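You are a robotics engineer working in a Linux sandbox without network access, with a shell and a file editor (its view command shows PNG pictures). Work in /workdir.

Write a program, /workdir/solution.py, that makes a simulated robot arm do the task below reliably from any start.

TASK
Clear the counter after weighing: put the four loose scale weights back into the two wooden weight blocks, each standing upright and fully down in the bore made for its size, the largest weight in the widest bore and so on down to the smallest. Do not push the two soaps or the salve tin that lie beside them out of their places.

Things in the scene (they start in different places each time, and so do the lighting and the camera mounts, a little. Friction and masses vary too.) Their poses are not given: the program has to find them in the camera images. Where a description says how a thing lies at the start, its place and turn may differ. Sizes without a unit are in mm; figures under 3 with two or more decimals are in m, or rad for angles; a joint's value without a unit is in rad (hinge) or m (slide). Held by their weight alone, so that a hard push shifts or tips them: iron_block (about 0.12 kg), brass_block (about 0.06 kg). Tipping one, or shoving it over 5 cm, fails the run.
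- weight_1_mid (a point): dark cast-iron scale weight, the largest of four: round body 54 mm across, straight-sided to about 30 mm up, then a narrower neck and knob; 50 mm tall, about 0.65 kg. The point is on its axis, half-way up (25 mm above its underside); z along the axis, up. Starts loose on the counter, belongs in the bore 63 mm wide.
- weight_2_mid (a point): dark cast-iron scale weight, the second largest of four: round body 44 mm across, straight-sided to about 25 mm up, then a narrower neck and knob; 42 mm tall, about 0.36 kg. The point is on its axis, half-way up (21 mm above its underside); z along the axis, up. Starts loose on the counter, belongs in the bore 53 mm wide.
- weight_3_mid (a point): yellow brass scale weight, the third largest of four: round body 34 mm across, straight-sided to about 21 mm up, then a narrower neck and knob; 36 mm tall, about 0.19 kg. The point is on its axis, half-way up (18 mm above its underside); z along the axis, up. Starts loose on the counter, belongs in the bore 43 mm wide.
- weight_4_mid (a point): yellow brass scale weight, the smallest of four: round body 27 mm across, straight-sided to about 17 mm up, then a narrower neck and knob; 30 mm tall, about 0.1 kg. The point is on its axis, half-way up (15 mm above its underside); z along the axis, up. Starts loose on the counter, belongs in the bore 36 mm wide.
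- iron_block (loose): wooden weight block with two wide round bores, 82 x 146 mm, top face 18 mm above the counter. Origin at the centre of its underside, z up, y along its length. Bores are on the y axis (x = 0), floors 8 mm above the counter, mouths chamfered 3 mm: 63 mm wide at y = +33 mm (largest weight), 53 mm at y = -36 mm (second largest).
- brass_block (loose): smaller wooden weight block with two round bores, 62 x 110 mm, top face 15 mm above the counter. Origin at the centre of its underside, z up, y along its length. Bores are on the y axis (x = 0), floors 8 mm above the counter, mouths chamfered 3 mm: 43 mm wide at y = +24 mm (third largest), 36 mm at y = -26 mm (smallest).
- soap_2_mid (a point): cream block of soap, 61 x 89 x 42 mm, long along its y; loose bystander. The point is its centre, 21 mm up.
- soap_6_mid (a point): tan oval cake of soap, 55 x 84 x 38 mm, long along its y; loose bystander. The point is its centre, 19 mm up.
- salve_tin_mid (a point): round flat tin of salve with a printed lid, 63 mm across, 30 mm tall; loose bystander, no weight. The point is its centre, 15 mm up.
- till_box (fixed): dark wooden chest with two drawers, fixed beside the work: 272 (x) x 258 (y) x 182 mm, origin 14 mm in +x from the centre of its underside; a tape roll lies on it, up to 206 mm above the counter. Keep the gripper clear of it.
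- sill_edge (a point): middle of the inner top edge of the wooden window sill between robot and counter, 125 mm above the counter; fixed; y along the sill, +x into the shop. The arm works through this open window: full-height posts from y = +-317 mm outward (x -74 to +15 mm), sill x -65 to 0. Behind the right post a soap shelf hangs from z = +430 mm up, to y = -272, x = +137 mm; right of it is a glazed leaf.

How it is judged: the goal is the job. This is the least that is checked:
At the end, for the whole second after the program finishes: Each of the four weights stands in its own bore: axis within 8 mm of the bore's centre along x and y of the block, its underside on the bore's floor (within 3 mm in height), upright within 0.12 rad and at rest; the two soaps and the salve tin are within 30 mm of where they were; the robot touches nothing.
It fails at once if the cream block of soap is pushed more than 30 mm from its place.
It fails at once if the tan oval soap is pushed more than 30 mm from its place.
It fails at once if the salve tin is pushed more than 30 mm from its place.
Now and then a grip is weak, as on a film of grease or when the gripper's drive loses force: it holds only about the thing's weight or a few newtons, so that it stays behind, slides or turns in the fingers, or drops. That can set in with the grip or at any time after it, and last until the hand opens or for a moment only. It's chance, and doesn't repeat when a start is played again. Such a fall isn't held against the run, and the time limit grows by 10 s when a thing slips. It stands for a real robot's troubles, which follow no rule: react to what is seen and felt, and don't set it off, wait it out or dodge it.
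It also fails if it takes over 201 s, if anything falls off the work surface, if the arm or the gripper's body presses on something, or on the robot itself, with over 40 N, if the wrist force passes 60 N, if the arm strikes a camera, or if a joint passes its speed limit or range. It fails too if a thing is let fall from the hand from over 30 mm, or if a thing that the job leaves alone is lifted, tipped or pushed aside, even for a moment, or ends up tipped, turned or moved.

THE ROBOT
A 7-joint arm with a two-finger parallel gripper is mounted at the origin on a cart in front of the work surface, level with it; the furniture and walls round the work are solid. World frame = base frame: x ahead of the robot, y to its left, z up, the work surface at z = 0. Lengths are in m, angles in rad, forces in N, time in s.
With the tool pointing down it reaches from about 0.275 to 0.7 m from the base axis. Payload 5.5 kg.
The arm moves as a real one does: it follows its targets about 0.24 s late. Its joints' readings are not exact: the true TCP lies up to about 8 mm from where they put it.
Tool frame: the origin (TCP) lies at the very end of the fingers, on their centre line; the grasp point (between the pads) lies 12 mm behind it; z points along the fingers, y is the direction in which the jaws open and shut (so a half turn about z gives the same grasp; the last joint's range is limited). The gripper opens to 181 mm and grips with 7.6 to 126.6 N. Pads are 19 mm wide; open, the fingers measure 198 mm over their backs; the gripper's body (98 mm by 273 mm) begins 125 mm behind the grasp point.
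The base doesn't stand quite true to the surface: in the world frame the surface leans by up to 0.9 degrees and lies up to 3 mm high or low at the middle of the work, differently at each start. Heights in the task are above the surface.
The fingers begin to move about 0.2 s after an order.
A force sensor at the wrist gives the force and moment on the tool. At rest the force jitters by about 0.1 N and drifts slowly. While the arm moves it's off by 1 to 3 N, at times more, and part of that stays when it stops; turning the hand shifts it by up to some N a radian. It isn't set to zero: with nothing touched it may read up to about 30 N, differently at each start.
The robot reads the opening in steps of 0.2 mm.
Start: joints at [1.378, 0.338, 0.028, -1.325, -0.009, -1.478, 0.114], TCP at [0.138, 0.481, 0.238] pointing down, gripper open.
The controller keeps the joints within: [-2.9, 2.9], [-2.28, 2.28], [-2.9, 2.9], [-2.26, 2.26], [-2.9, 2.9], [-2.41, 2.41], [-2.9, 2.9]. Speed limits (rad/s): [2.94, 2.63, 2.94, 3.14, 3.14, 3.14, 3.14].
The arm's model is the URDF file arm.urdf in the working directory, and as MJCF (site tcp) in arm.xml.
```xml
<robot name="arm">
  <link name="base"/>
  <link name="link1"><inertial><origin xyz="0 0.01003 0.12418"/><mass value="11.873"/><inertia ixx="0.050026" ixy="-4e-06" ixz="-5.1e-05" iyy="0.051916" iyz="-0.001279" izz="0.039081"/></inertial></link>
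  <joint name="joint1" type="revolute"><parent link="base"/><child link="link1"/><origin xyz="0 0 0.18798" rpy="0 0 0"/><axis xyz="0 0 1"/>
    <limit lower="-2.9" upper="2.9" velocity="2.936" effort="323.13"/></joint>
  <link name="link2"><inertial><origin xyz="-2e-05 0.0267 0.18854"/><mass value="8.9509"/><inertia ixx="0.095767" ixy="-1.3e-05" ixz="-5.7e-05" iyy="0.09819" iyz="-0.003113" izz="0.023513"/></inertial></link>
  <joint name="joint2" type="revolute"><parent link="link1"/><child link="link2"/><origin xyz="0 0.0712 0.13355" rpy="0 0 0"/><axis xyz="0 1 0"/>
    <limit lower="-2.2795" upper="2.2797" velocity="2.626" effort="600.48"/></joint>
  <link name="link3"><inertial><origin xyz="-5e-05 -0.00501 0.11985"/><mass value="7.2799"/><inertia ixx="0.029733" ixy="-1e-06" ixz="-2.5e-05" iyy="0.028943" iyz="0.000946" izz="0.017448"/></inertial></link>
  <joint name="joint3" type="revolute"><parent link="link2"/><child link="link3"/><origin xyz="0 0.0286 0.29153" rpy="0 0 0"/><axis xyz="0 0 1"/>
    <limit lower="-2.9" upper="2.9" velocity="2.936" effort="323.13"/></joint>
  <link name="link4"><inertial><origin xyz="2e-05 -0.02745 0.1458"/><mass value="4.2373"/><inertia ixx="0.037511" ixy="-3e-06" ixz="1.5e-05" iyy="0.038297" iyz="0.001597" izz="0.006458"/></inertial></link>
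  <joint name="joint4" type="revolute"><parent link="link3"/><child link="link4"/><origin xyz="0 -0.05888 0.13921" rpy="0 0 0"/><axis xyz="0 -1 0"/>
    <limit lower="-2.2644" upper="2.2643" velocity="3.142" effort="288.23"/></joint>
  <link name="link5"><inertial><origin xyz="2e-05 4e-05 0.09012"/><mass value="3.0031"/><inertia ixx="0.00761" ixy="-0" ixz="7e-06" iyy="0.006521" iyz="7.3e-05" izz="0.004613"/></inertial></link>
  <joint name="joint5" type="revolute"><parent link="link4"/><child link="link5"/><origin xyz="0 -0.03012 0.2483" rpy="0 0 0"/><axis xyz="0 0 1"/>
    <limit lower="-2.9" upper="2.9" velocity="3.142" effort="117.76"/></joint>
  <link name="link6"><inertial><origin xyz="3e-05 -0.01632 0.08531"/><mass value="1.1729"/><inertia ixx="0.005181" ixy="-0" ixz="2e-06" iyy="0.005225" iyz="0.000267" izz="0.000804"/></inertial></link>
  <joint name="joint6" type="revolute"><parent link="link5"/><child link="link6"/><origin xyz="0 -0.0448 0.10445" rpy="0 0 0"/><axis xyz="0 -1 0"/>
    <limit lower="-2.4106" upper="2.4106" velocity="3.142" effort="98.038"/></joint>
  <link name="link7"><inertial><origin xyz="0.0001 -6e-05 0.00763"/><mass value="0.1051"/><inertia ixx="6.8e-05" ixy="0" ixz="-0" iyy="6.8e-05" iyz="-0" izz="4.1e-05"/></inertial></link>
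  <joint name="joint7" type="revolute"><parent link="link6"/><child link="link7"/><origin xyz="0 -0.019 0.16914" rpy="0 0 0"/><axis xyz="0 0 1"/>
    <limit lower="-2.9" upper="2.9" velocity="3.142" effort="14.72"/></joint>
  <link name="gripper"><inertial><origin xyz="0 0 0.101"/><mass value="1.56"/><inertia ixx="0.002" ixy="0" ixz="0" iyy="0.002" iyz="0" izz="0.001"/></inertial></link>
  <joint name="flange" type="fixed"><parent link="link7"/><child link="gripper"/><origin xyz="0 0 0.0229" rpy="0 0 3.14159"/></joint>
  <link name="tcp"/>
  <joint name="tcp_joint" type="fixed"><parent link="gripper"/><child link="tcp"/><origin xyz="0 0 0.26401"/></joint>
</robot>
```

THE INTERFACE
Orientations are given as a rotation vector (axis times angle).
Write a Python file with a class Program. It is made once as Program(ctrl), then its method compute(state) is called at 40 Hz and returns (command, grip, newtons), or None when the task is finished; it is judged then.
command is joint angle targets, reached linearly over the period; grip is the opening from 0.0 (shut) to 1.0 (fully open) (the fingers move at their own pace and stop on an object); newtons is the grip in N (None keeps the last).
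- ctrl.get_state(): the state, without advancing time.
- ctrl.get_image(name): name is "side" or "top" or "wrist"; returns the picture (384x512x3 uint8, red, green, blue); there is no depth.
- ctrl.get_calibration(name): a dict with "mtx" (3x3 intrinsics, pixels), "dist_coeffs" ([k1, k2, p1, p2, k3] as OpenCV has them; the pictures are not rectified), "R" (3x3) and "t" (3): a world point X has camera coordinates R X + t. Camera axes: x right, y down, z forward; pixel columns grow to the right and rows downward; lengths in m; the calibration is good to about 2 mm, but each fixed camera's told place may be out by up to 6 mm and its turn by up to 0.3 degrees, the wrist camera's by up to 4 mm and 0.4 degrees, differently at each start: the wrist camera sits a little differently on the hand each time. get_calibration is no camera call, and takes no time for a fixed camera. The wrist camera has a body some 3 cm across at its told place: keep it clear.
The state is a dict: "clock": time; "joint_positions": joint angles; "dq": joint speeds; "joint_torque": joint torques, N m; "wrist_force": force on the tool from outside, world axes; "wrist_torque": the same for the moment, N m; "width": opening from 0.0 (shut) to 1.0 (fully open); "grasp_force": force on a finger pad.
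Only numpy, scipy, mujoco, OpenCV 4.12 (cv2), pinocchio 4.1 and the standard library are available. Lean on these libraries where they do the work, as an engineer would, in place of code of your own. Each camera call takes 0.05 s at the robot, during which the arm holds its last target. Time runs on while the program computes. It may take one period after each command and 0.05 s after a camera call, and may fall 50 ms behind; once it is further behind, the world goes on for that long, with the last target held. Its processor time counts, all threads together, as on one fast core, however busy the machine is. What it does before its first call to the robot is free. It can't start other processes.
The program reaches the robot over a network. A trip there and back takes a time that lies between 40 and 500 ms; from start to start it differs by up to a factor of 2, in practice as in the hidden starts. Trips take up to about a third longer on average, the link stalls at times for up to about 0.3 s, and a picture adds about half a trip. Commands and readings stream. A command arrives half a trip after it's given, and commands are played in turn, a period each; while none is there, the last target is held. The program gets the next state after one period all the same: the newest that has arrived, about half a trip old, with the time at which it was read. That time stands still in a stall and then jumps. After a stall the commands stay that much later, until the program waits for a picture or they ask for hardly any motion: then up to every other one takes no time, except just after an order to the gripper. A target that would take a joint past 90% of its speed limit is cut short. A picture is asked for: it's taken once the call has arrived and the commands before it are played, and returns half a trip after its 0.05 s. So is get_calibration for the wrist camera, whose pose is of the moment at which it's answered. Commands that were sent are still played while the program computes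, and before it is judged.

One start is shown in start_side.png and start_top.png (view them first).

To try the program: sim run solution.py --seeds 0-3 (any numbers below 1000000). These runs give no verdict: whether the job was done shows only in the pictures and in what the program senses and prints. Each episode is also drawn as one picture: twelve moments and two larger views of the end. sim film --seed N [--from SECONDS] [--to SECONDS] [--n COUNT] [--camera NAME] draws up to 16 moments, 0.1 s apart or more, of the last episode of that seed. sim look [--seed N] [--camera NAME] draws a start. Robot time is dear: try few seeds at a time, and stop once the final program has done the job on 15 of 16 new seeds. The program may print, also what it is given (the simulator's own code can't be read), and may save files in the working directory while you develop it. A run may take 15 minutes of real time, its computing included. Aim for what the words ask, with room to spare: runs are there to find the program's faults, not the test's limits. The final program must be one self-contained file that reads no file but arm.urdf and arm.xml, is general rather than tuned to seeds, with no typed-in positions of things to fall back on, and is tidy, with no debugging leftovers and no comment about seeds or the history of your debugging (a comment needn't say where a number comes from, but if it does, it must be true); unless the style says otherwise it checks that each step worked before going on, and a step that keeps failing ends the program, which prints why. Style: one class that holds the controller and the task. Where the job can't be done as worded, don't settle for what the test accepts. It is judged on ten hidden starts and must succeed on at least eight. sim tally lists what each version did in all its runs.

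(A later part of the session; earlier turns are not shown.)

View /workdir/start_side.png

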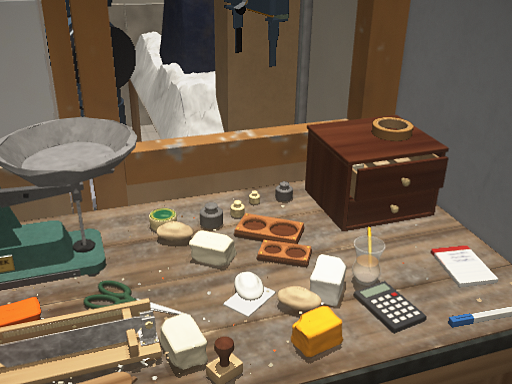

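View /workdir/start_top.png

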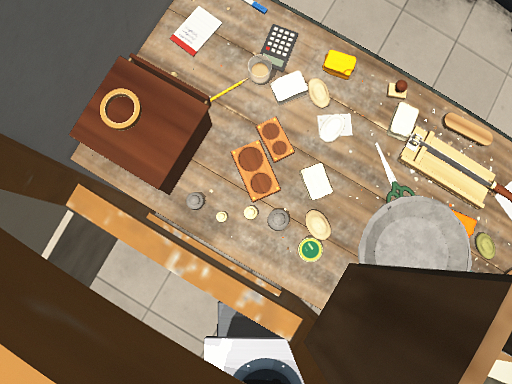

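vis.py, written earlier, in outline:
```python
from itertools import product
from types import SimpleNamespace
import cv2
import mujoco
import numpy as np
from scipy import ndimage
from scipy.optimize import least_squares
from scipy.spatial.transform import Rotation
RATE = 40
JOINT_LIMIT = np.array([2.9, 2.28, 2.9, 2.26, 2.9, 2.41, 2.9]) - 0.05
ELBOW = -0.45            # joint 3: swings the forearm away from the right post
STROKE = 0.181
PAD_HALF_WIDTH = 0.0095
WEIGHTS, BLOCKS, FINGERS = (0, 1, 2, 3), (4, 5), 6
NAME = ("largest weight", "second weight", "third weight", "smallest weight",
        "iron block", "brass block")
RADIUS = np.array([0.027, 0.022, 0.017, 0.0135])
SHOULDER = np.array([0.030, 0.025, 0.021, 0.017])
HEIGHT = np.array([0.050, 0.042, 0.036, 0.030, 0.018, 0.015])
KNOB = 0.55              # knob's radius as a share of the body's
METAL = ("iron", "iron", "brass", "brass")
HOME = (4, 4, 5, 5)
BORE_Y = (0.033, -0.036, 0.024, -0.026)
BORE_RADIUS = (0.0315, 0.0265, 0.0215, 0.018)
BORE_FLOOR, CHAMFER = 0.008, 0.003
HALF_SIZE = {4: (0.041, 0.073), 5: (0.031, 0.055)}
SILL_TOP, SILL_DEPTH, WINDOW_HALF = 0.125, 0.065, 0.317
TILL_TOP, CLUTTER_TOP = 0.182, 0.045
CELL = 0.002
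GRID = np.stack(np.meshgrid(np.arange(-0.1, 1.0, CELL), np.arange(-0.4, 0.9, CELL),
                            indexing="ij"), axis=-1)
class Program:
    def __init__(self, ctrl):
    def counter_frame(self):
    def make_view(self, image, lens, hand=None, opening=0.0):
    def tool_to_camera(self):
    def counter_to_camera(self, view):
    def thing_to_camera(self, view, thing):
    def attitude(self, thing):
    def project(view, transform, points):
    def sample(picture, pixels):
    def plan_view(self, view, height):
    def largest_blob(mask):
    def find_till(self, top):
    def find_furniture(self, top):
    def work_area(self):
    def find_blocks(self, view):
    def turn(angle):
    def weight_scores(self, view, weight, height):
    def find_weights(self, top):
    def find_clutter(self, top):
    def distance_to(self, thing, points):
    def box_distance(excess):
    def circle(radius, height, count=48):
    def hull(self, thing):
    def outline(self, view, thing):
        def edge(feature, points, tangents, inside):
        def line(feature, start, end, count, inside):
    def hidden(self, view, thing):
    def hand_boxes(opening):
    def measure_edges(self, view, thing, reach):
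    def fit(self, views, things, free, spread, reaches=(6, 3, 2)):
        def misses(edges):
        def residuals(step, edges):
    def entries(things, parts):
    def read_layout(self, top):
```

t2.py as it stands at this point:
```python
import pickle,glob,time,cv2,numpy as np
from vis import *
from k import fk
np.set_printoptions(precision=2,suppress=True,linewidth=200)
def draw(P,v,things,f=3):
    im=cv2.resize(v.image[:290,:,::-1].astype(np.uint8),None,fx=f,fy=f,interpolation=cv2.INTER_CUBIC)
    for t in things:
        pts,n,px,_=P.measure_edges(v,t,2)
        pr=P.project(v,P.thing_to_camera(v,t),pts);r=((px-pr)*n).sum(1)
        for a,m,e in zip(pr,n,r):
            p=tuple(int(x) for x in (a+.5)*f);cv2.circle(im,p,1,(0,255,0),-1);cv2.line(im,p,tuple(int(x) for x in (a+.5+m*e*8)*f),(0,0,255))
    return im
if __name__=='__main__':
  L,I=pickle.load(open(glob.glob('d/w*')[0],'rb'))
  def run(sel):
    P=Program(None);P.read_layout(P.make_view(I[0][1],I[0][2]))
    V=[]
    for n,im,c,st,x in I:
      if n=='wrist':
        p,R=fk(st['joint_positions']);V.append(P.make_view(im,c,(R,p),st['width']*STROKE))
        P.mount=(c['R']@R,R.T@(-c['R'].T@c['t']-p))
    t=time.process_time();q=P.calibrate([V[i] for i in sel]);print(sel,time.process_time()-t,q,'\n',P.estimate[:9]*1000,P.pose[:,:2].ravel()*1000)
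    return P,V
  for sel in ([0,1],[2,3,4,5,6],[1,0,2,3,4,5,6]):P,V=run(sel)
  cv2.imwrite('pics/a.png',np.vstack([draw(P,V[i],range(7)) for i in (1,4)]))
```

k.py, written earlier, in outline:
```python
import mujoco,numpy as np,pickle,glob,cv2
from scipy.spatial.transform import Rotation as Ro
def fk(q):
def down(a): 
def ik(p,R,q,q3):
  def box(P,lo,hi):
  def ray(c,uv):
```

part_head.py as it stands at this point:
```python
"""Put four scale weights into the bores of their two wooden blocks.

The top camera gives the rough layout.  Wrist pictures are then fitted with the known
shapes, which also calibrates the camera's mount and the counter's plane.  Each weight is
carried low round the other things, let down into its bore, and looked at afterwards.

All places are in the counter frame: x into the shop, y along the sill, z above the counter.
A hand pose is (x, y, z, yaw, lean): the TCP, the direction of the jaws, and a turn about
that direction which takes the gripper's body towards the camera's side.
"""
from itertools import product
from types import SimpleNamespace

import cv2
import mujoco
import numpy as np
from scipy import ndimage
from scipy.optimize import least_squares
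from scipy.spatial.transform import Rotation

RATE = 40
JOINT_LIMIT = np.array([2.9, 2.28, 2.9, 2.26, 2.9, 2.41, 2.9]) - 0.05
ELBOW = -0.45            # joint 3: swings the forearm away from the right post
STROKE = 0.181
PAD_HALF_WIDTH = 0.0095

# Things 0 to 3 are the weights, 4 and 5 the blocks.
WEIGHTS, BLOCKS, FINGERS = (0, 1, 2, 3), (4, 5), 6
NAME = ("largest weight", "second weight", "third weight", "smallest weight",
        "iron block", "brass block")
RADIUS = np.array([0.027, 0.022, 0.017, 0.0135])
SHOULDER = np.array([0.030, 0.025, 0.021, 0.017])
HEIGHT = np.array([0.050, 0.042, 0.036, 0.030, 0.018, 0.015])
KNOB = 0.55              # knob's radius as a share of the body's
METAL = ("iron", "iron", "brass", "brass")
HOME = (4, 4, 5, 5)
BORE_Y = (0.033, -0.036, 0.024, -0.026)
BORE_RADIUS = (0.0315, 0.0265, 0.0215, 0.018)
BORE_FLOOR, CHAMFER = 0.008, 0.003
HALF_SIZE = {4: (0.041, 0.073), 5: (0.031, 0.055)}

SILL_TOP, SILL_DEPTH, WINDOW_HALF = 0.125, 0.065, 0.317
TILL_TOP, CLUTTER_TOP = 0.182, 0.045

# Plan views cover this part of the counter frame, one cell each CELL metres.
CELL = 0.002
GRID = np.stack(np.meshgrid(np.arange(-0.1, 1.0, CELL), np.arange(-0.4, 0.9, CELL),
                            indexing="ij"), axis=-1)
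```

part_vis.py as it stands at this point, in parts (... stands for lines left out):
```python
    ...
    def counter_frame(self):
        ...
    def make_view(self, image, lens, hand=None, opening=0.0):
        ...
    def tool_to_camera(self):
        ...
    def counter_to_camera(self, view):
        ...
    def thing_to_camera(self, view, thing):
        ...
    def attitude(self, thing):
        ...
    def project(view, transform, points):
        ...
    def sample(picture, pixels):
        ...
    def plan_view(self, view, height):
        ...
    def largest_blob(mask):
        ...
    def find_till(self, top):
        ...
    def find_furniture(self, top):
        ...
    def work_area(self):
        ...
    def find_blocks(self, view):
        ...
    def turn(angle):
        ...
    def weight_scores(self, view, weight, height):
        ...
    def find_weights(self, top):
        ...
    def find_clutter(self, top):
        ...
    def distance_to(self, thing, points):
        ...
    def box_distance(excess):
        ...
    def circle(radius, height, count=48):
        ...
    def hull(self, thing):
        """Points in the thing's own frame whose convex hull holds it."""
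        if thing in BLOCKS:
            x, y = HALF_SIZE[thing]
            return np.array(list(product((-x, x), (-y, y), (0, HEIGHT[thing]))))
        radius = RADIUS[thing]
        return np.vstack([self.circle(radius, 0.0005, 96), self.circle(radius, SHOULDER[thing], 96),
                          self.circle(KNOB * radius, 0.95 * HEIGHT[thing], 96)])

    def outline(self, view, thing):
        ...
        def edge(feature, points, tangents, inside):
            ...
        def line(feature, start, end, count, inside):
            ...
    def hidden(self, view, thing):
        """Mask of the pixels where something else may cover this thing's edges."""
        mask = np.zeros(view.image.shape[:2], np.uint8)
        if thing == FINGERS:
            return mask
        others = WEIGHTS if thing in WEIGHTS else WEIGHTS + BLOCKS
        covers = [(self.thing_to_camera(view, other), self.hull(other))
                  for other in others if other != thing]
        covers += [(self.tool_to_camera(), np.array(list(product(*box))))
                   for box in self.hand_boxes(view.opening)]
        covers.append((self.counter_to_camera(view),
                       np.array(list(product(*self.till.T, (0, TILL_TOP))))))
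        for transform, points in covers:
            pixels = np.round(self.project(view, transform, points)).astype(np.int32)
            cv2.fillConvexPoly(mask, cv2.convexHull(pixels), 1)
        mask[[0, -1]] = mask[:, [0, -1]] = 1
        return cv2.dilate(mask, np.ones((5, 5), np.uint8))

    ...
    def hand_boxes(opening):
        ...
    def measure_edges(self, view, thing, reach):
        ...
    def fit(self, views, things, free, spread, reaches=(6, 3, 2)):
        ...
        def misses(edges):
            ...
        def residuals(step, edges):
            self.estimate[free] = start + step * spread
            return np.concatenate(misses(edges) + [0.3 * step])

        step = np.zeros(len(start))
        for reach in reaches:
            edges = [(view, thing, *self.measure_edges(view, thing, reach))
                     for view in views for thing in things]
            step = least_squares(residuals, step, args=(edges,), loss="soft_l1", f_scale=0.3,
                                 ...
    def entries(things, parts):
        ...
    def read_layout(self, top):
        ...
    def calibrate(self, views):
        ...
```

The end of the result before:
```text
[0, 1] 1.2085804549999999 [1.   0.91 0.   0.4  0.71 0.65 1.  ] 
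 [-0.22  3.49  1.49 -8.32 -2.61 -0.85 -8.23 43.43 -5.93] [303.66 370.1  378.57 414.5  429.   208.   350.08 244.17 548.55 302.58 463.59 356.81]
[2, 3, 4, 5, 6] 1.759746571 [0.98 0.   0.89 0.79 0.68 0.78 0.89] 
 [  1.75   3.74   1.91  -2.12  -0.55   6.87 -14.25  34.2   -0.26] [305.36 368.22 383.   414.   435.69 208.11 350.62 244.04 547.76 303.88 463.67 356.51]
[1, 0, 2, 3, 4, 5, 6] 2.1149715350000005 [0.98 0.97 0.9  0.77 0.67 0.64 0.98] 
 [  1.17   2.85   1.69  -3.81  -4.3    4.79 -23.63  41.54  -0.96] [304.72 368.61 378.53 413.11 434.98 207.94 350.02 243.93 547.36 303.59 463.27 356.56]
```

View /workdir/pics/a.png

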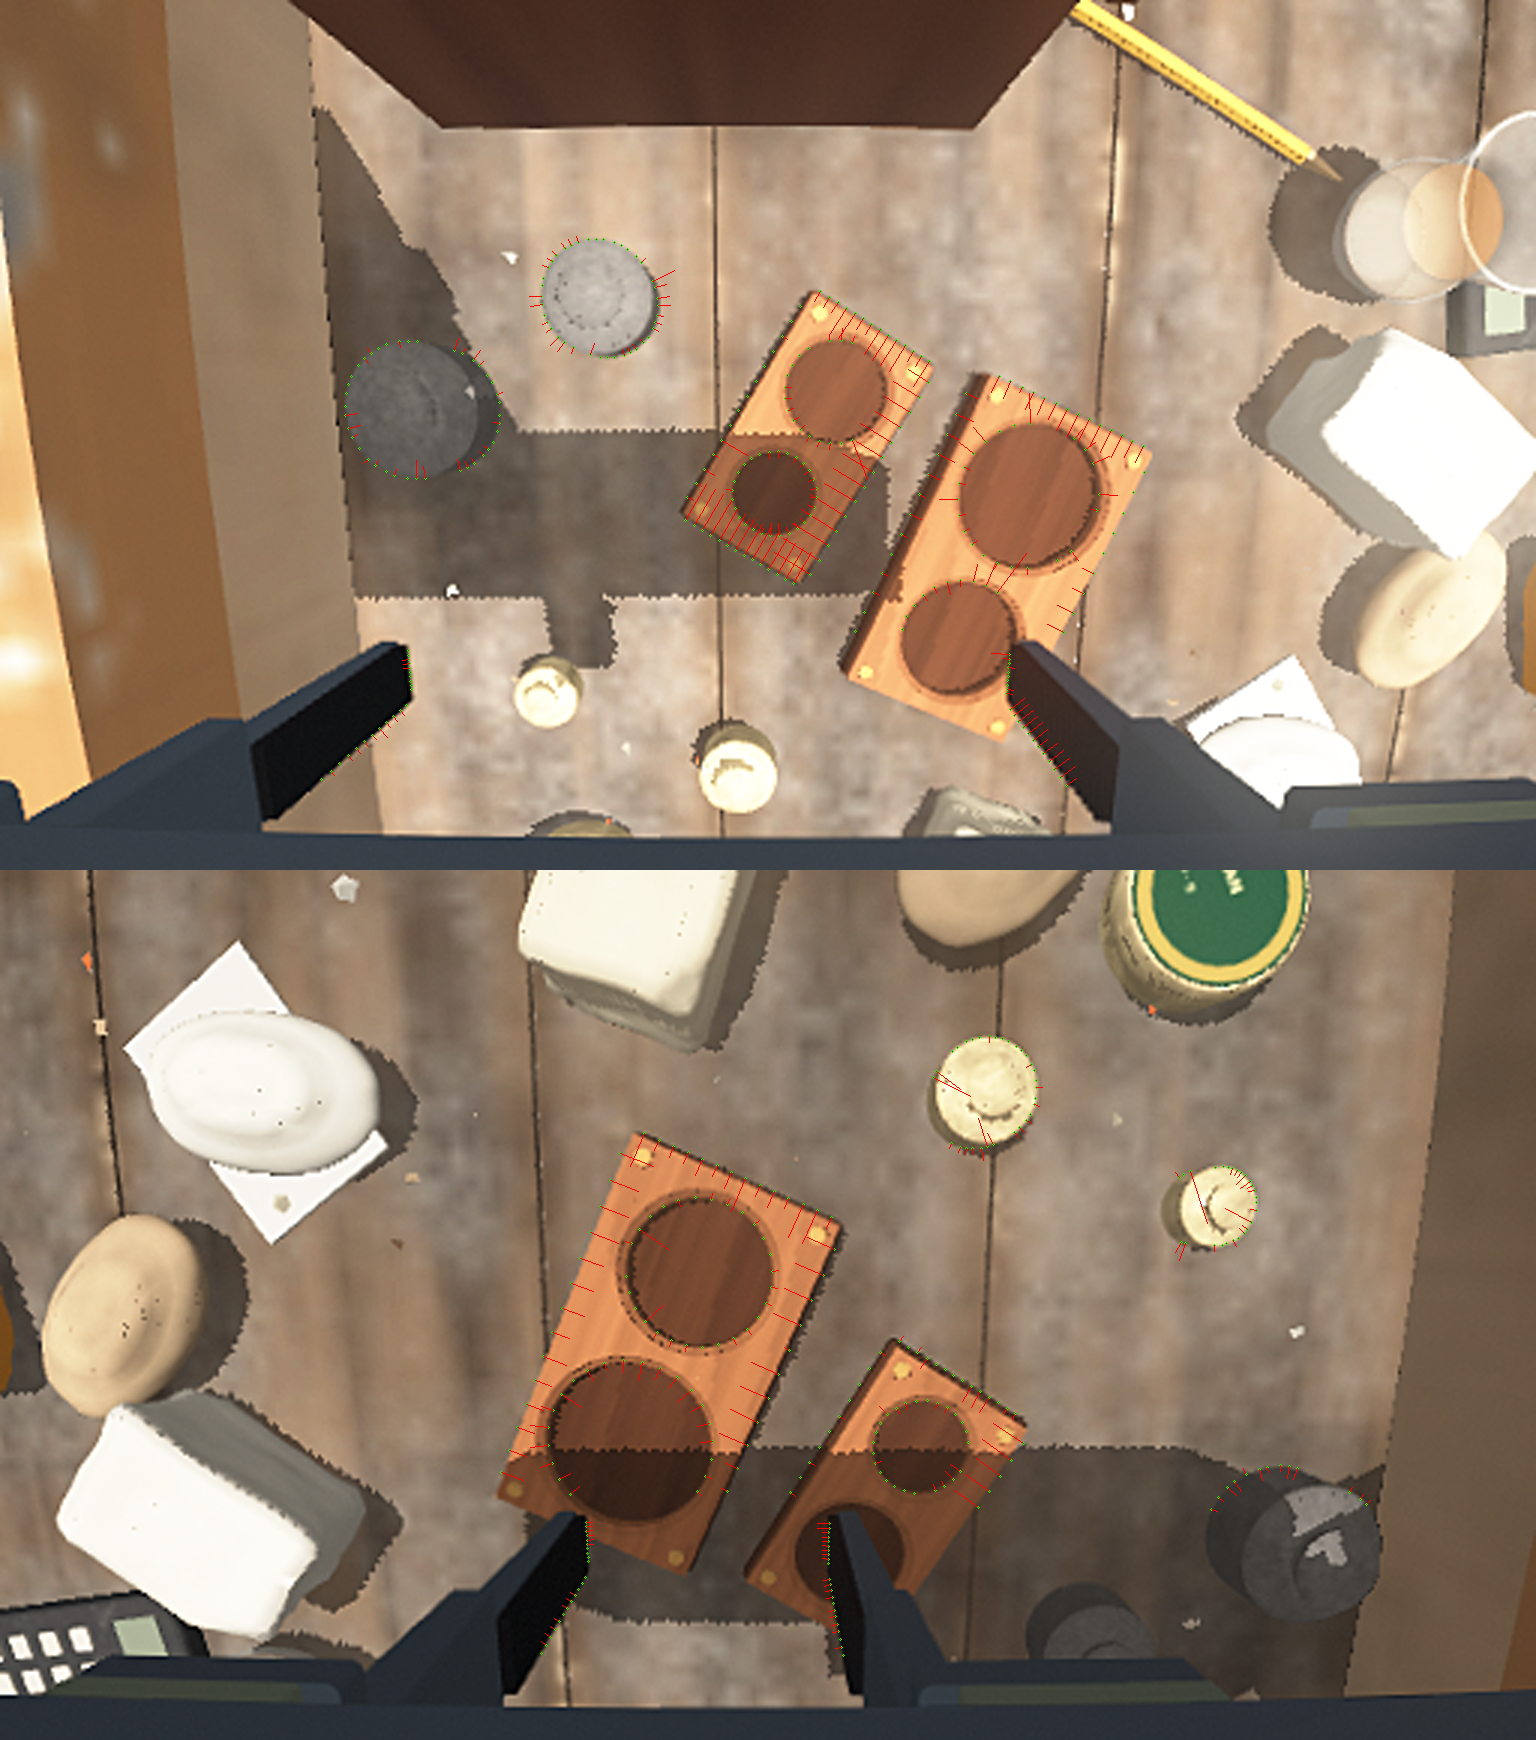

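```bash
cd /workdir; cat > part_mot.py <<'E'
    # ---------------------------------------------------------------- controller

    def compute(self, state):
        self.state = state
        try:
            next(self.task)
        except StopIteration:
            return None
        except RuntimeError as reason:
            print(f"Stopped: {reason}")
            return None
        return self.joints, self.opening / STROKE, self.newtons

    def forward(self, joints):
        """Rotation and place of the TCP in the world."""
        self.data.qpos[:] = joints
        mujoco.mj_kinematics(self.model, self.data)
        return self.data.site_xmat[0].reshape(3, 3).copy(), self.data.site_xpos[0].copy()

    @staticmethod
    def hand_axes(pose):
        return Rotation.from_euler("ZXYZ", [0, 0, 0, 0]).as_matrix()

    def inverse(self, pose, joints):
        """Joint angles near these for a hand pose, joint 3 unchanged; None if there are none."""
        axes, origin = self.counter_frame()
        rotation, place = axes @ self.hand_axes(pose), axes @ pose[:3] + origin
        joints, moving, jacobian = joints.copy(), [0, 1, 3, 4, 5, 6], np.zeros((6, 7))
        for _ in range(40):
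            now_rotation, now_place = self.forward(joints)
            error = np.r_[place - now_place, Rotation.from_matrix(rotation @ now_rotation.T).as_rotvec()]
            if np.abs(error).max() < 2e-5:
                return joints if np.all(np.abs(joints) < JOINT_LIMIT) and joints[3] < -0.08 else None
            mujoco.mj_comPos(self.model, self.data)
            mujoco.mj_jacSite(self.model, self.data, jacobian[:3], jacobian[3:], 0)
            part = jacobian[:, moving]
            step = part.T @ np.linalg.solve(part @ part.T + 1e-5 * np.eye(6), error)
            joints[moving] += step * min(1, 0.3 / np.abs(step).max())
        return None

    def follow(self, path, speed=0.25, elbow=ELBOW, stop=None):
        """Move smoothly through these hand poses.  Returns False if `stop()` cut the move short."""
        path = np.vstack([self.target, path])
        hops = np.diff(path, axis=0)
        length = np.r_[0, np.cumsum(np.linalg.norm(hops * [1, 1, 1, 0.2, 0.5], axis=1) + 1e-9)]
        ticks = round(RATE * max(1.5 * length[-1] / speed, 0.3 + 2 * np.sqrt(length[-1])))
        first_elbow = self.joints[2]
        for share in (1 - np.cos(np.linspace(0, np.pi, ticks + 1)[1:])) / 2:
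            if stop and stop():
                return False
            pose = np.array([np.interp(share * length[-1], length, part) for part in path.T])
            seed = self.joints.copy()
            seed[2] = first_elbow + share * (elbow - first_elbow)
            joints = self.inverse(pose, seed)
            if joints is None:
                raise RuntimeError(f"the hand cannot reach {pose.round(3)}")
            self.target, self.joints = pose, joints
            yield
        return True

    def wait(self, seconds, until=None):
        """Hold still this long, or until the condition is met.  Returns whether it was."""
        for _ in range(round(seconds * RATE)):
            if until and until():
                return True
            yield
        return False

    def settle(self):
        """Wait for the arm to come to rest at its target."""
        place = self.forward(self.joints)[1]

        def arrived():
            return (np.linalg.norm(self.forward(self.state["joint_positions"])[1] - place) < 0.001
                    and np.abs(self.state["dq"]).max() < 0.015)

        if not (yield from self.wait(3, arrived)):
            raise RuntimeError("the arm does not arrive at its target")

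    def look(self):
        """A wrist picture, taken at rest."""
        yield from self.settle()
        image = self.ctrl.get_image("wrist")
        self.state = self.ctrl.get_state()
        return self.make_view(image, self.lens, self.forward(self.state["joint_positions"]),
                              self.state["width"] * STROKE)

E
python - <<'E'
s=open('part_mot.py').read()
s=s.replace('''        return Rotation.from_euler("ZXYZ", [0, 0, 0, 0]).as_matrix()
''','''        down = np.array([[0, 1, 0], [1, 0, 0], [0, 0, -1]])
        return Rotation.from_euler("ZX", [pose[3], -pose[4]]).as_matrix() @ down
''')
open('part_mot.py','w').write(s)
s=open('part_init.py').read()
s=s.rstrip()+'''

        self.state = self.joints = self.target = None
        self.opening, self.newtons = STROKE, CARRY_NEWTONS
        self.task = self.run()

'''
open('part_init.py','w').write(s)
s=open('part_head.py').read()
s=s.replace("PAD_HALF_WIDTH = 0.0095\n","PAD_HALF_WIDTH = 0.0095\nCARRY_NEWTONS = 40.0\n")
open('part_head.py','w').write(s)
E
cat > part_task.py <<'E'
    # ---------------------------------------------------------------- task

    def survey(self):
        """Read the layout, bring the hand in through the window, and measure it all closely."""
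        self.joints = np.array(self.state["joint_positions"])
        rotation, place = self.forward(self.joints)
        self.lens = self.ctrl.get_calibration("wrist")
        self.mount = (self.lens["R"] @ rotation,
                      rotation.T @ (-self.lens["R"].T @ self.lens["t"] - place))
        self.read_layout(self.make_view(self.ctrl.get_image("top"), self.ctrl.get_calibration("top")))

        jaws = self.heading.T @ rotation[:, 1]
        self.target = np.r_[self.heading.T @ place, np.arctan2(jaws[1], jaws[0]), 0]
        near, far = self.sill[0] + 0.14, max(self.pose[4:, 0].mean(), self.sill[0] + 0.3)
        right = self.pose[:, 1].min() + 0.01
        left = min(right + 0.1, self.till[0, 1] - 0.15)
        yield from self.follow([[(near + far) / 2, left - 0.02, TILL_TOP + 0.05, 0, 0]], speed=0.4)
        views = []
        for x, y, z in (((near + far) / 2, left - 0.04, 0.17), (far, left, 0.1), (far, right, 0.1),
                        (near, right, 0.1), (near, left, 0.1)):
            yield from self.follow([[x, y, z, 0, 0]])
            views.append((yield from self.look()))
        return views
E
cat part_head.py part_init.py part_mot.py part_vis.py part_task.py > vis.py
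cp vis.py probe4.py; cat >> probe4.py <<'E'

    def run(self):
        import pickle,os
        top=(self.ctrl.get_image('top'),self.ctrl.get_calibration('top'))
        V=yield from self.survey()
        print(self.state['clock'])
        x,y=self.sill+[.22,-.05]
        yield from self.follow([[x,y,.13,0,0]])
        yield from self.follow([[x,y,.13,-np.pi,0]],speed=.4)
        for dx in (-.07,.09):
            yield from self.follow([[x+dx,y+.09,.1,-np.pi,0]])
            V.append((yield from self.look()))
        pickle.dump((top,self.mount,[(v.image.astype(np.uint8),v.lens,v.hand,v.opening) for v in V]),open(f'd/s{os.getpid()}.pkl','wb'))
E
echo '    def run(self): yield' >> vis.py
python -c "
from vis import *
print(Program.hand_axes([0,0,0,0,.3]))"; sim run probe4.py --seeds 1,2,17,20,23
```

```text
[[ 0.          1.          0.        ]
 [ 0.95533649  0.         -0.29552021]
 [-0.29552021  0.         -0.95533649]]
seed 1: ran (25.19 s, 1.76 s of it while the program computed)
  peaks (forces smoothed over 0.04 s; joint_speed as a share of its limit): {'wrist_N': 1.54, 'joint_speed': 0.65}
  printed:
    15.9333
seed 2: ran (27.32 s, 1.77 s of it while the program computed)
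  peaks (forces smoothed over 0.04 s; joint_speed as a share of its limit): {'wrist_N': 1.55, 'joint_speed': 0.65}
  printed:
    17.4417
seed 17: ran (25.66 s, 1.77 s of it while the program computed)
  peaks (forces smoothed over 0.04 s; joint_speed as a share of its limit): {'wrist_N': 1.55, 'joint_speed': 0.65}
  printed:
    16.2833
seed 20: ran (24.57 s, 1.77 s of it while the program computed)
  peaks (forces smoothed over 0.04 s; joint_speed as a share of its limit): {'wrist_N': 1.56, 'joint_speed': 0.65}
  printed:
    15.375
seed 23: ran (28.12 s, 1.61 s of it while the program computed)
  peaks (forces smoothed over 0.04 s; joint_speed as a share of its limit): {'wrist_N': 1.56, 'joint_speed': 0.65}
  printed:
    18.0917
seed 1 drawn, picture: /workdir/pics/film_31_1.png
seed 2 drawn, picture: /workdir/pics/film_31_2.png
seed 17 drawn, picture: /workdir/pics/film_31_17.png
seed 20 drawn, picture: /workdir/pics/film_31_20.png
seed 23 drawn, picture: /workdir/pics/film_31_23.png
5 run
```

```bash
cd /workdir; python - <<'E'
s=open('part_vis.py').read()
s=s.replace('''        covers += [(self.tool_to_camera(), np.array(list(product(*box))))
''','''        covers += [(self.tool_to_camera(), np.minimum(list(product(*box)), [0.021, 1, 1]))
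''')
open('part_vis.py','w').write(s)
E
cat part_head.py part_init.py part_mot.py part_vis.py part_task.py > vis.py; echo '    def run(self): yield' >> vis.py
cat > t3.py <<'E'
from t2 import *
import sys
def load(f):
    top,mount,VV=pickle.load(open(f,'rb'));P=Program(None);P.mount=mount;P.read_layout(P.make_view(*top))
    return P,[P.make_view(*v) for v in VV]
names='topinset botinset boreR boreZ'.split()+[f'{n}{w}' for n in('r','sh') for w in range(4)]+['base','fx','fy']
def deform(t,p,s):
    p=p.copy()
    if t==6:
        p[:,0]-=s[13]*(p[:,2]<0);p[:,1]+=np.sign(p[:,1])*s[14]*(p[:,2]<0)
    elif t>=4:
        H=np.array(HALF_SIZE[t]);on=np.abs(np.abs(p[:,:2])-H)<1e-6
        bore=np.abs(p[:,2]-(HEIGHT[t]-CHAMFER))<1e-6
        p[:,:2]-=on*np.sign(p[:,:2])*np.where(p[:,2:]>.005,s[0],s[1])
        for w in WEIGHTS:
            if HOME[w]==t:
                d=p[:,:2]-[0,BORE_Y[w]];k=bore&(np.abs(np.hypot(*d.T)-BORE_RADIUS[w])<1e-6)
                p[k,:2]+=d[k]/BORE_RADIUS[w]*s[2];p[k,2]+=s[3]
    else:
        p[:,:2]*=1+s[4+t]/RADIUS[t];p[:,2]+=np.where(p[:,2]>.005,s[8+t],s[12])
    return p
if __name__=='__main__':
 for f in sorted(glob.glob('d/s*')):
  P,V=load(f);q=P.calibrate(V);print(f,q,P.estimate[:9]*1000)
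  free=list(range(9))+P.entries(range(6),(0,1))+P.entries(BLOCKS,(5,))
  x=np.r_[P.estimate[free],np.zeros(15)]
  for reach in(4,3):
    E=[(v,t,*P.measure_edges(v,t,reach)) for v in V for t in range(7)]
    def res(x):
        P.estimate[free]=x[:23]
        return np.concatenate([((P.project(v,P.thing_to_camera(v,t),deform(t,p,x[23:]))-px)*n).sum(1) for v,t,p,n,px,_ in E]+[x[23:]*100])
    r=least_squares(res,x,loss='cauchy',f_scale=.3,x_scale=.001,max_nfev=15);x=r.x;res(x)
  print('   ',x[:9]*1000,'mad',np.median(abs(r.fun)).round(3));print('   ',dict(zip(names,(x[23:]*1000).round(1).tolist())))
E
OMP_NUM_THREADS=1 python t3.py
```

```text
d/s1489.pkl [0.97 0.9  0.81 0.71 0.66 0.61 1.  ] [  1.41   2.45   1.87  -1.04  -5.59   3.05 -14.22  40.63  -1.16]
    [ 0.19  3.15  1.59 -4.37 -3.8   3.97 -3.49 19.91 -0.56] mad 0.234
    {'topinset': 1.7, 'botinset': 0.0, 'boreR': 0.0, 'boreZ': -0.4, 'r0': -0.2, 'r1': -0.0, 'r2': 0.1, 'r3': -0.1, 'sh0': 1.2, 'sh1': 0.5, 'sh2': 1.1, 'sh3': 2.3, 'base': 1.4, 'fx': 3.6, 'fy': 3.0}
d/s1490.pkl [0.99 0.98 0.77 0.9  0.66 0.82 0.98] [ 2.55 -0.76  0.59 -1.36 -2.97  9.29  7.67 31.36 -2.25]
    [ 2.4  -0.07  0.52 -1.66 -1.24 11.28 11.87  7.99 -2.82] mad 0.239
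    {'topinset': 1.3, 'botinset': 0.1, 'boreR': -0.1, 'boreZ': -0.1, 'r0': -0.2, 'r1': 0.0, 'r2': -0.1, 'r3': -0.0, 'sh0': 3.4, 'sh1': 2.3, 'sh2': 4.2, 'sh3': 3.6, 'base': 3.6, 'fx': 4.7, 'fy': 4.5}
d/s1492.pkl [0.96 0.98 0.86 0.93 0.59 0.66 0.98] [-0.61 -1.05  2.56 -4.07 -7.88  5.55 -5.97 20.44 -0.65]
    [-0.72 -0.18  2.56 -4.29 -5.75  7.25  3.69 -4.66 -0.35] mad 0.199
    {'topinset': 1.7, 'botinset': 0.3, 'boreR': -0.1, 'boreZ': -0.7, 'r0': -0.1, 'r1': -0.2, 'r2': 0.0, 'r3': -0.1, 'sh0': 1.3, 'sh1': 1.9, 'sh2': 1.8, 'sh3': 3.0, 'base': 2.3, 'fx': 5.6, 'fy': 5.6}
d/s1493.pkl [0.99 1.   0.6  0.73 0.65 0.77 0.99] [-2.26  0.21  4.2  -0.35 -3.84 11.67 16.14 32.15 -0.08]
    [-2.4   1.02  4.09 -0.81 -1.88 13.32 12.95 14.71 -0.06] mad 0.211
    {'topinset': 1.5, 'botinset': -0.1, 'boreR': -0.0, 'boreZ': -0.5, 'r0': -0.0, 'r1': -0.0, 'r2': 0.2, 'r3': -0.0, 'sh0': 1.8, 'sh1': 1.8, 'sh2': 0.4, 'sh3': 2.3, 'base': 2.2, 'fx': 5.0, 'fy': 5.2}
d/s1521.pkl [0.94 0.97 0.79 0.75 0.62 0.77 0.99] [ 0.37 -0.92  4.35 -4.4  -4.16  9.62 -7.57 22.43  1.13]
    [ 0.15  0.03  4.24 -4.94 -1.86 11.62 -2.23 -7.68 -0.63] mad 0.21
    {'topinset': 1.0, 'botinset': 0.5, 'boreR': -0.4, 'boreZ': 0.6, 'r0': -0.2, 'r1': -0.0, 'r2': 0.1, 'r3': 0.1, 'sh0': 5.0, 'sh1': 4.0, 'sh2': 4.3, 'sh3': 4.3, 'base': 5.3, 'fx': 5.8, 'fy': 5.7}
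```

```bash
cd /workdir; cat > t4.py <<'E'
from t3 import *
import k
L,I=pickle.load(open(glob.glob('d/w*')[0],'rb'))
def joints(v):
    R,p=v.hand;a=np.arctan2(R[1,1],R[0,1]);q=np.array([.5,.6,-.45,-1.6,.2,-1,-1. if abs(a)<1.5 else 2.1])
    return k.ik(p,R,q,-.45)[0]
ims=[]
for f in sorted(glob.glob('d/s*')):
  P,V=load(f);q=P.calibrate(V);Q=[joints(v) for v in V]
  free=list(range(9))+P.entries(range(6),(0,1))+P.entries(BLOCKS,(5,))
  x=np.r_[P.estimate[free],np.zeros(22)];x[23]=.0015
  for reach in(4,3):
    E=[(v,t,*P.measure_edges(v,t,reach)) for v in V for t in range(7)]
    def res(x):
        P.estimate[free]=x[:23]
        for v,q in zip(V,Q):v.hand=P.forward(q+x[38:])
        s=x[23:38].copy();s[12]=.0005;s[13:]=0
        return np.concatenate([((P.project(v,P.thing_to_camera(v,t),deform(t,p,s))-px)*n).sum(1) for v,t,p,n,px,_ in E]+[x[23:38]*50,x[38:]*50])
    r=least_squares(res,x,loss='cauchy',f_scale=.3,x_scale=.001,max_nfev=15);x=r.x;res(x)
  print(f,x[:9]*1000,'mad',np.median(abs(r.fun)).round(3),'dq',x[38:]*1000);print('   ',dict(zip(names,(x[23:]*1000).round(1).tolist())))
  s=x[23:38].copy();s[12]=.0005;s[13:]=0
  for v in (V[1],V[4]):
    im=cv2.resize(v.image[:290,:,::-1].astype(np.uint8),None,fx=3,fy=3,interpolation=cv2.INTER_CUBIC)
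    for vv,t,p,n,px,_ in E:
      if vv is v:
        pr=P.project(v,P.thing_to_camera(v,t),deform(t,p,s));r=((px-pr)*n).sum(1)
        for a,m,e in zip(pr,n,r):
            p=tuple(int(x) for x in (a+.5)*3);cv2.circle(im,p,1,(0,255,0),-1);cv2.line(im,p,tuple(int(x) for x in (a+.5+m*e*8)*3),(255,0,0))
    ims.append(im)
cv2.imwrite('pics/a.png',np.vstack(ims[2:4]));cv2.imwrite('pics/b.png',np.vstack(ims[8:10]))
E
OMP_NUM_THREADS=1 python t4.py
```

View /workdir/pics/a.png

```text
d/s1489.pkl [ 0.74  3.95  1.78 -3.45 -1.03 -1.83 -7.71 13.81 -1.31] mad 0.154 dq [-0.23  8.05 -4.05  4.58 -0.21  2.67 -4.88]
    {'topinset': 2.2, 'botinset': 0.0, 'boreR': -0.1, 'boreZ': -1.1, 'r0': -0.2, 'r1': -0.1, 'r2': 0.1, 'r3': -0.1, 'sh0': -0.2, 'sh1': -0.2, 'sh2': 0.4, 'sh3': 1.0, 'base': 0.0, 'fx': -0.0, 'fy': 0.0}
d/s1490.pkl [ 2.14  1.06  0.6  -2.5   2.61  3.91  8.58  5.98 -1.49] mad 0.161 dq [ 0.06  7.14 -2.82  5.27 -0.94  2.91 -4.12]
    {'topinset': 2.1, 'botinset': 0.1, 'boreR': -0.2, 'boreZ': -1.3, 'r0': -0.1, 'r1': -0.1, 'r2': -0.1, 'r3': 0.0, 'sh0': -0.3, 'sh1': -0.1, 'sh2': 1.3, 'sh3': 0.8, 'base': 0.0, 'fx': 0.0, 'fy': 0.0}
d/s1492.pkl [-1.38  0.95  2.45 -6.47 -2.17 -2.04 -1.7  -6.24  0.24] mad 0.133 dq [-0.24  4.48 -1.83  2.71 -2.3   2.59 -6.52]
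    {'topinset': 2.0, 'botinset': 0.2, 'boreR': -0.2, 'boreZ': -1.3, 'r0': -0.0, 'r1': -0.1, 'r2': 0.0, 'r3': -0.1, 'sh0': -0.7, 'sh1': -0.1, 'sh2': 0.4, 'sh3': 1.8, 'base': -0.0, 'fx': 0.0, 'fy': 0.0}
d/s1493.pkl [-3.2   1.99  3.96 -3.32  1.31  4.32 11.71  8.33  1.65] mad 0.138 dq [ 0.26  2.49 -2.72  2.13 -3.33  3.01 -5.01]
    {'topinset': 2.0, 'botinset': -0.2, 'boreR': -0.1, 'boreZ': -0.9, 'r0': -0.1, 'r1': -0.0, 'r2': 0.2, 'r3': 0.0, 'sh0': 0.8, 'sh1': 0.2, 'sh2': -1.5, 'sh3': 0.6, 'base': -0.0, 'fx': 0.0, 'fy': 0.0}
d/s1521.pkl [-0.47  1.29  4.06 -7.31  2.14  1.98 -5.14 -6.99  2.4 ] mad 0.142 dq [ 0.48  3.17 -3.3   1.69 -2.26  5.   -6.63]
    {'topinset': 2.0, 'botinset': 0.2, 'boreR': -0.3, 'boreZ': -1.9, 'r0': -0.0, 'r1': -0.0, 'r2': 0.2, 'r3': 0.1, 'sh0': 0.1, 'sh1': 0.2, 'sh2': -0.3, 'sh3': 0.4, 'base': 0.0, 'fx': 0.0, 'fy': 0.0}
```

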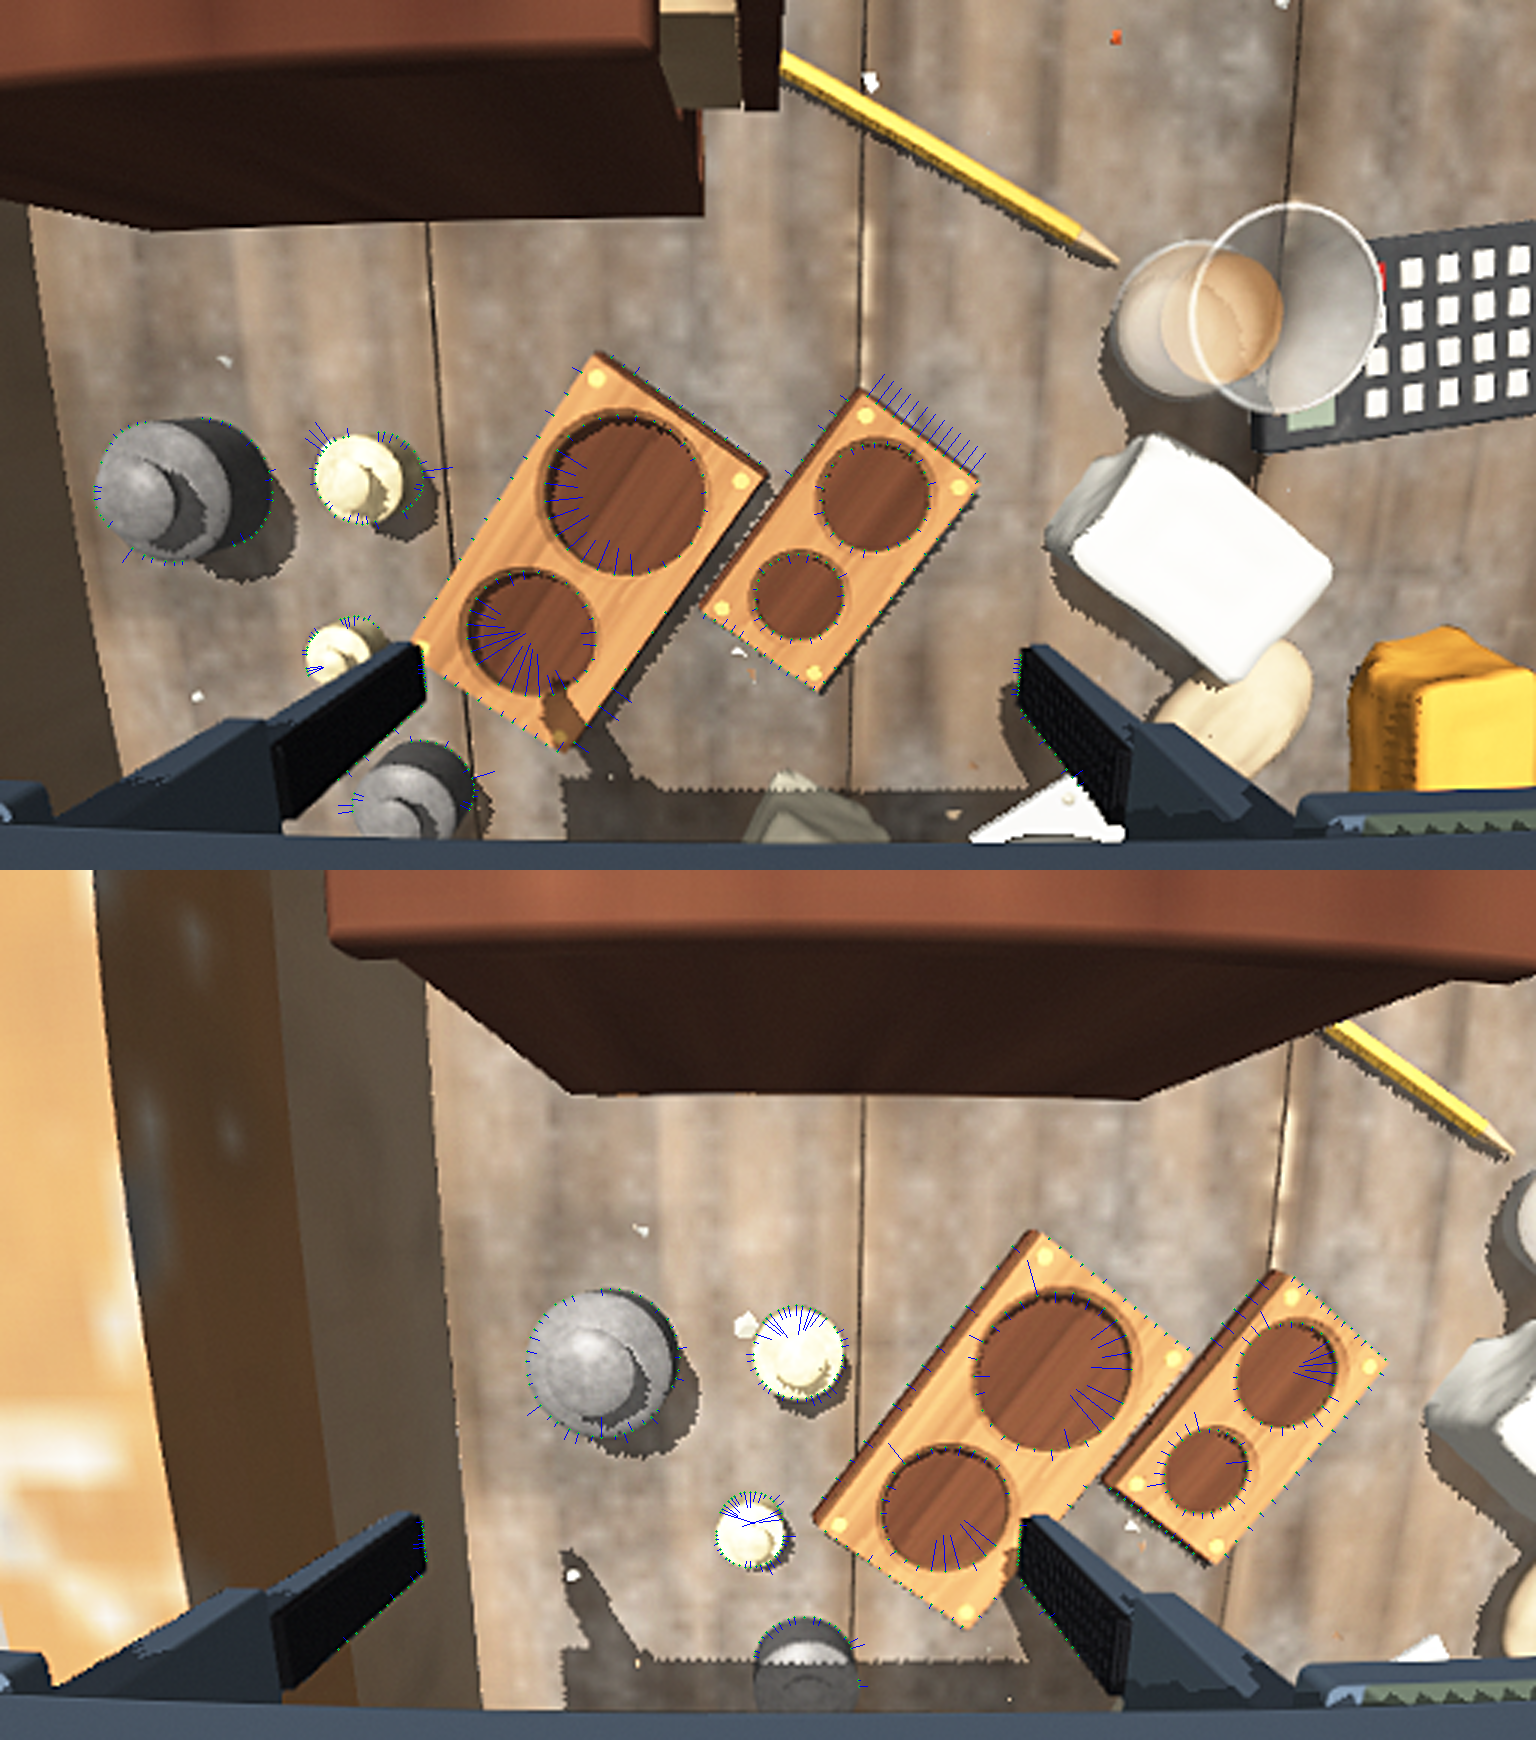

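```bash
cd /workdir; python - <<'E'
s=open('part_vis.py').read()
s=s.replace('''            x, y = HALF_SIZE[thing]
            return np.array(list(product((-x, x), (-y, y), (0, HEIGHT[thing]))))
''','''            x, y = HALF_SIZE[thing]
            plinth = list(product((-x, x), (-y, y), (0, PLINTH)))
            x, y = x - FACE_INSET, y - FACE_INSET
            return np.array(plinth + list(product((-x, x), (-y, y), (HEIGHT[thing],))))
''')
s=s.replace('loss="soft_l1"','loss="cauchy"')
open('part_vis.py','w').write(s)
s=open('part_head.py').read()
s=s.replace("\nSILL_TOP","PLINTH, FACE_INSET = 0.005, 0.002   # a block is full size only at its foot\n\nSILL_TOP")
open('part_head.py','w').write(s)
E
cat part_head.py part_init.py part_mot.py part_vis.py part_task.py > vis.py; echo '    def run(self): yield' >> vis.py
cat > t5.py <<'E'
from t3 import *
import k,copy
def joints(v):
    R,p=v.hand;a=np.arctan2(R[1,1],R[0,1]);q=np.array([.5,.6,-.45,-1.6,.2,-1,-1. if abs(a)<1.5 else 2.1])
    return k.ik(p,R,q,-.45)[0]
def deform(t,p,s):
    p=p.copy()
    if t in(4,5):
        p[:,2]+=(abs(p[:,2]-PLINTH)<1e-6)*s[0]+(abs(p[:,2]-HEIGHT[t]+CHAMFER)<1e-6)*s[1]+(abs(p[:,2]-HEIGHT[t])<1e-6)*s[2]
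    return p
if __name__=='__main__':
 for lens in (0,1):
  for f in sorted(glob.glob('d/s*')):
   P,V=load(f);q=P.calibrate(V);Q=[joints(v) for v in V];L0=copy.deepcopy(V[0].lens)
   free=list(range(9))+P.entries(range(6),(0,1))+P.entries(BLOCKS,(5,))
   x=np.r_[P.estimate[free],np.zeros(14)]
   for reach in(4,3,2):
    E=[(v,t,*P.measure_edges(v,t,reach)) for v in V for t in range(7)]
    def res(x):
        P.estimate[free]=x[:23]
        L=copy.deepcopy(L0);l=x[33:]*lens;L['mtx'][[0,1],[0,1]]*=1+l[0];L['mtx'][:2,2]+=l[1:3]*283;L['dist_coeffs'][0]+=l[3]
        for v,q in zip(V,Q):v.hand=P.forward(q+x[26:33]);v.lens=L
        return np.concatenate([((P.project(v,P.thing_to_camera(v,t),deform(t,p,x[23:26]))-px)*n).sum(1) for v,t,p,n,px,_ in E]+[x[23:]*50])
    r=least_squares(res,x,loss='cauchy',f_scale=.3,x_scale=.001,max_nfev=15);x=r.x;res(x)
   print(f,x[:9]*1000,'mad',np.median(abs(r.fun)).round(3),'dq',x[26:33]*1000,'shape',x[23:26]*1000,'lens',x[33:]*1000)
E
OMP_NUM_THREADS=1 python t5.py
```

```text
d/s1489.pkl [ 0.65  4.11  1.75 -3.93 -0.49 -2.08 -7.49 11.14  0.1 ] mad 0.202 dq [ 0.13  4.85 -5.41  4.1  -0.16  3.21 -4.81] shape [-3.2  -1.45 -0.42] lens [0. 0. 0. 0.]
d/s1490.pkl [ 1.98  1.13  0.54 -3.24  2.76  3.69 10.59  2.9   0.44] mad 0.194 dq [-0.24  3.49 -3.67  3.94 -1.52  3.41 -3.97] shape [-4.31 -2.04 -1.  ] lens [0. 0. 0. 0.]
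d/s1492.pkl [ -1.46   0.97   2.39  -7.01  -2.13  -2.1    1.08 -12.91   1.94] mad 0.188 dq [-0.18  0.78 -3.92  1.02 -2.15  4.11 -6.41] shape [-4.29 -2.01 -0.86] lens [0. 0. 0. 0.]
d/s1493.pkl [-3.19  2.01  3.97 -3.29  1.38  4.45  9.67  6.42  1.49] mad 0.149 dq [ 0.43  3.24 -2.31  1.92 -3.39  3.55 -4.97] shape [-2.02 -1.58 -0.72] lens [0. 0. 0. 0.]
d/s1521.pkl [ -0.64   1.41   4.    -8.06   2.43   1.54  -1.71 -10.31   3.84] mad 0.188 dq [ 0.22 -0.03 -4.15  0.32 -2.78  6.43 -6.53] shape [-2.11 -2.11 -0.57] lens [0. 0. 0. 0.]
d/s1489.pkl [ 0.62  4.16 -0.72 -0.09 -0.95 -2.   -7.35 12.74 -1.21] mad 0.185 dq [-0.2   5.99 -4.76  4.5  -0.07  2.79 -4.74] shape [-3.28 -1.51 -0.57] lens [ 9.77  0.7   6.1  -1.57]
d/s1490.pkl [ 1.92  1.21  0.22 -1.99  2.29  3.6  11.46  2.4   0.83] mad 0.199 dq [-0.43  2.85 -4.17  4.03 -1.38  3.05 -4.02] shape [-4.86 -2.06 -1.05] lens [ 1.46  0.77  1.7  -1.61]
d/s1492.pkl [ -1.71   0.82   2.23  -3.31  -1.6   -1.74   0.37 -12.1    1.66] mad 0.188 dq [-0.05  0.71 -3.69  0.96 -1.91  4.1  -6.42] shape [-4.3  -2.09 -0.91] lens [ 1.   -1.05  4.78 -1.59]
d/s1493.pkl [-3.41  1.81  4.28  0.57  1.77  4.83 10.99  5.54  2.25] mad 0.16 dq [ 0.34  1.51 -2.81  1.8  -3.03  2.94 -4.88] shape [-2.21 -1.71 -0.81] lens [-0.66 -1.11  4.42 -2.23]
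d/s1521.pkl [ -0.85   1.18   5.36  -6.15   2.93   2.02  -0.56 -10.99   5.02] mad 0.181 dq [ 0.32 -1.79 -4.88 -0.15 -2.55  6.33 -6.49] shape [-2.14 -2.24 -0.66] lens [-4.8  -1.3   1.56 -2.19]
```

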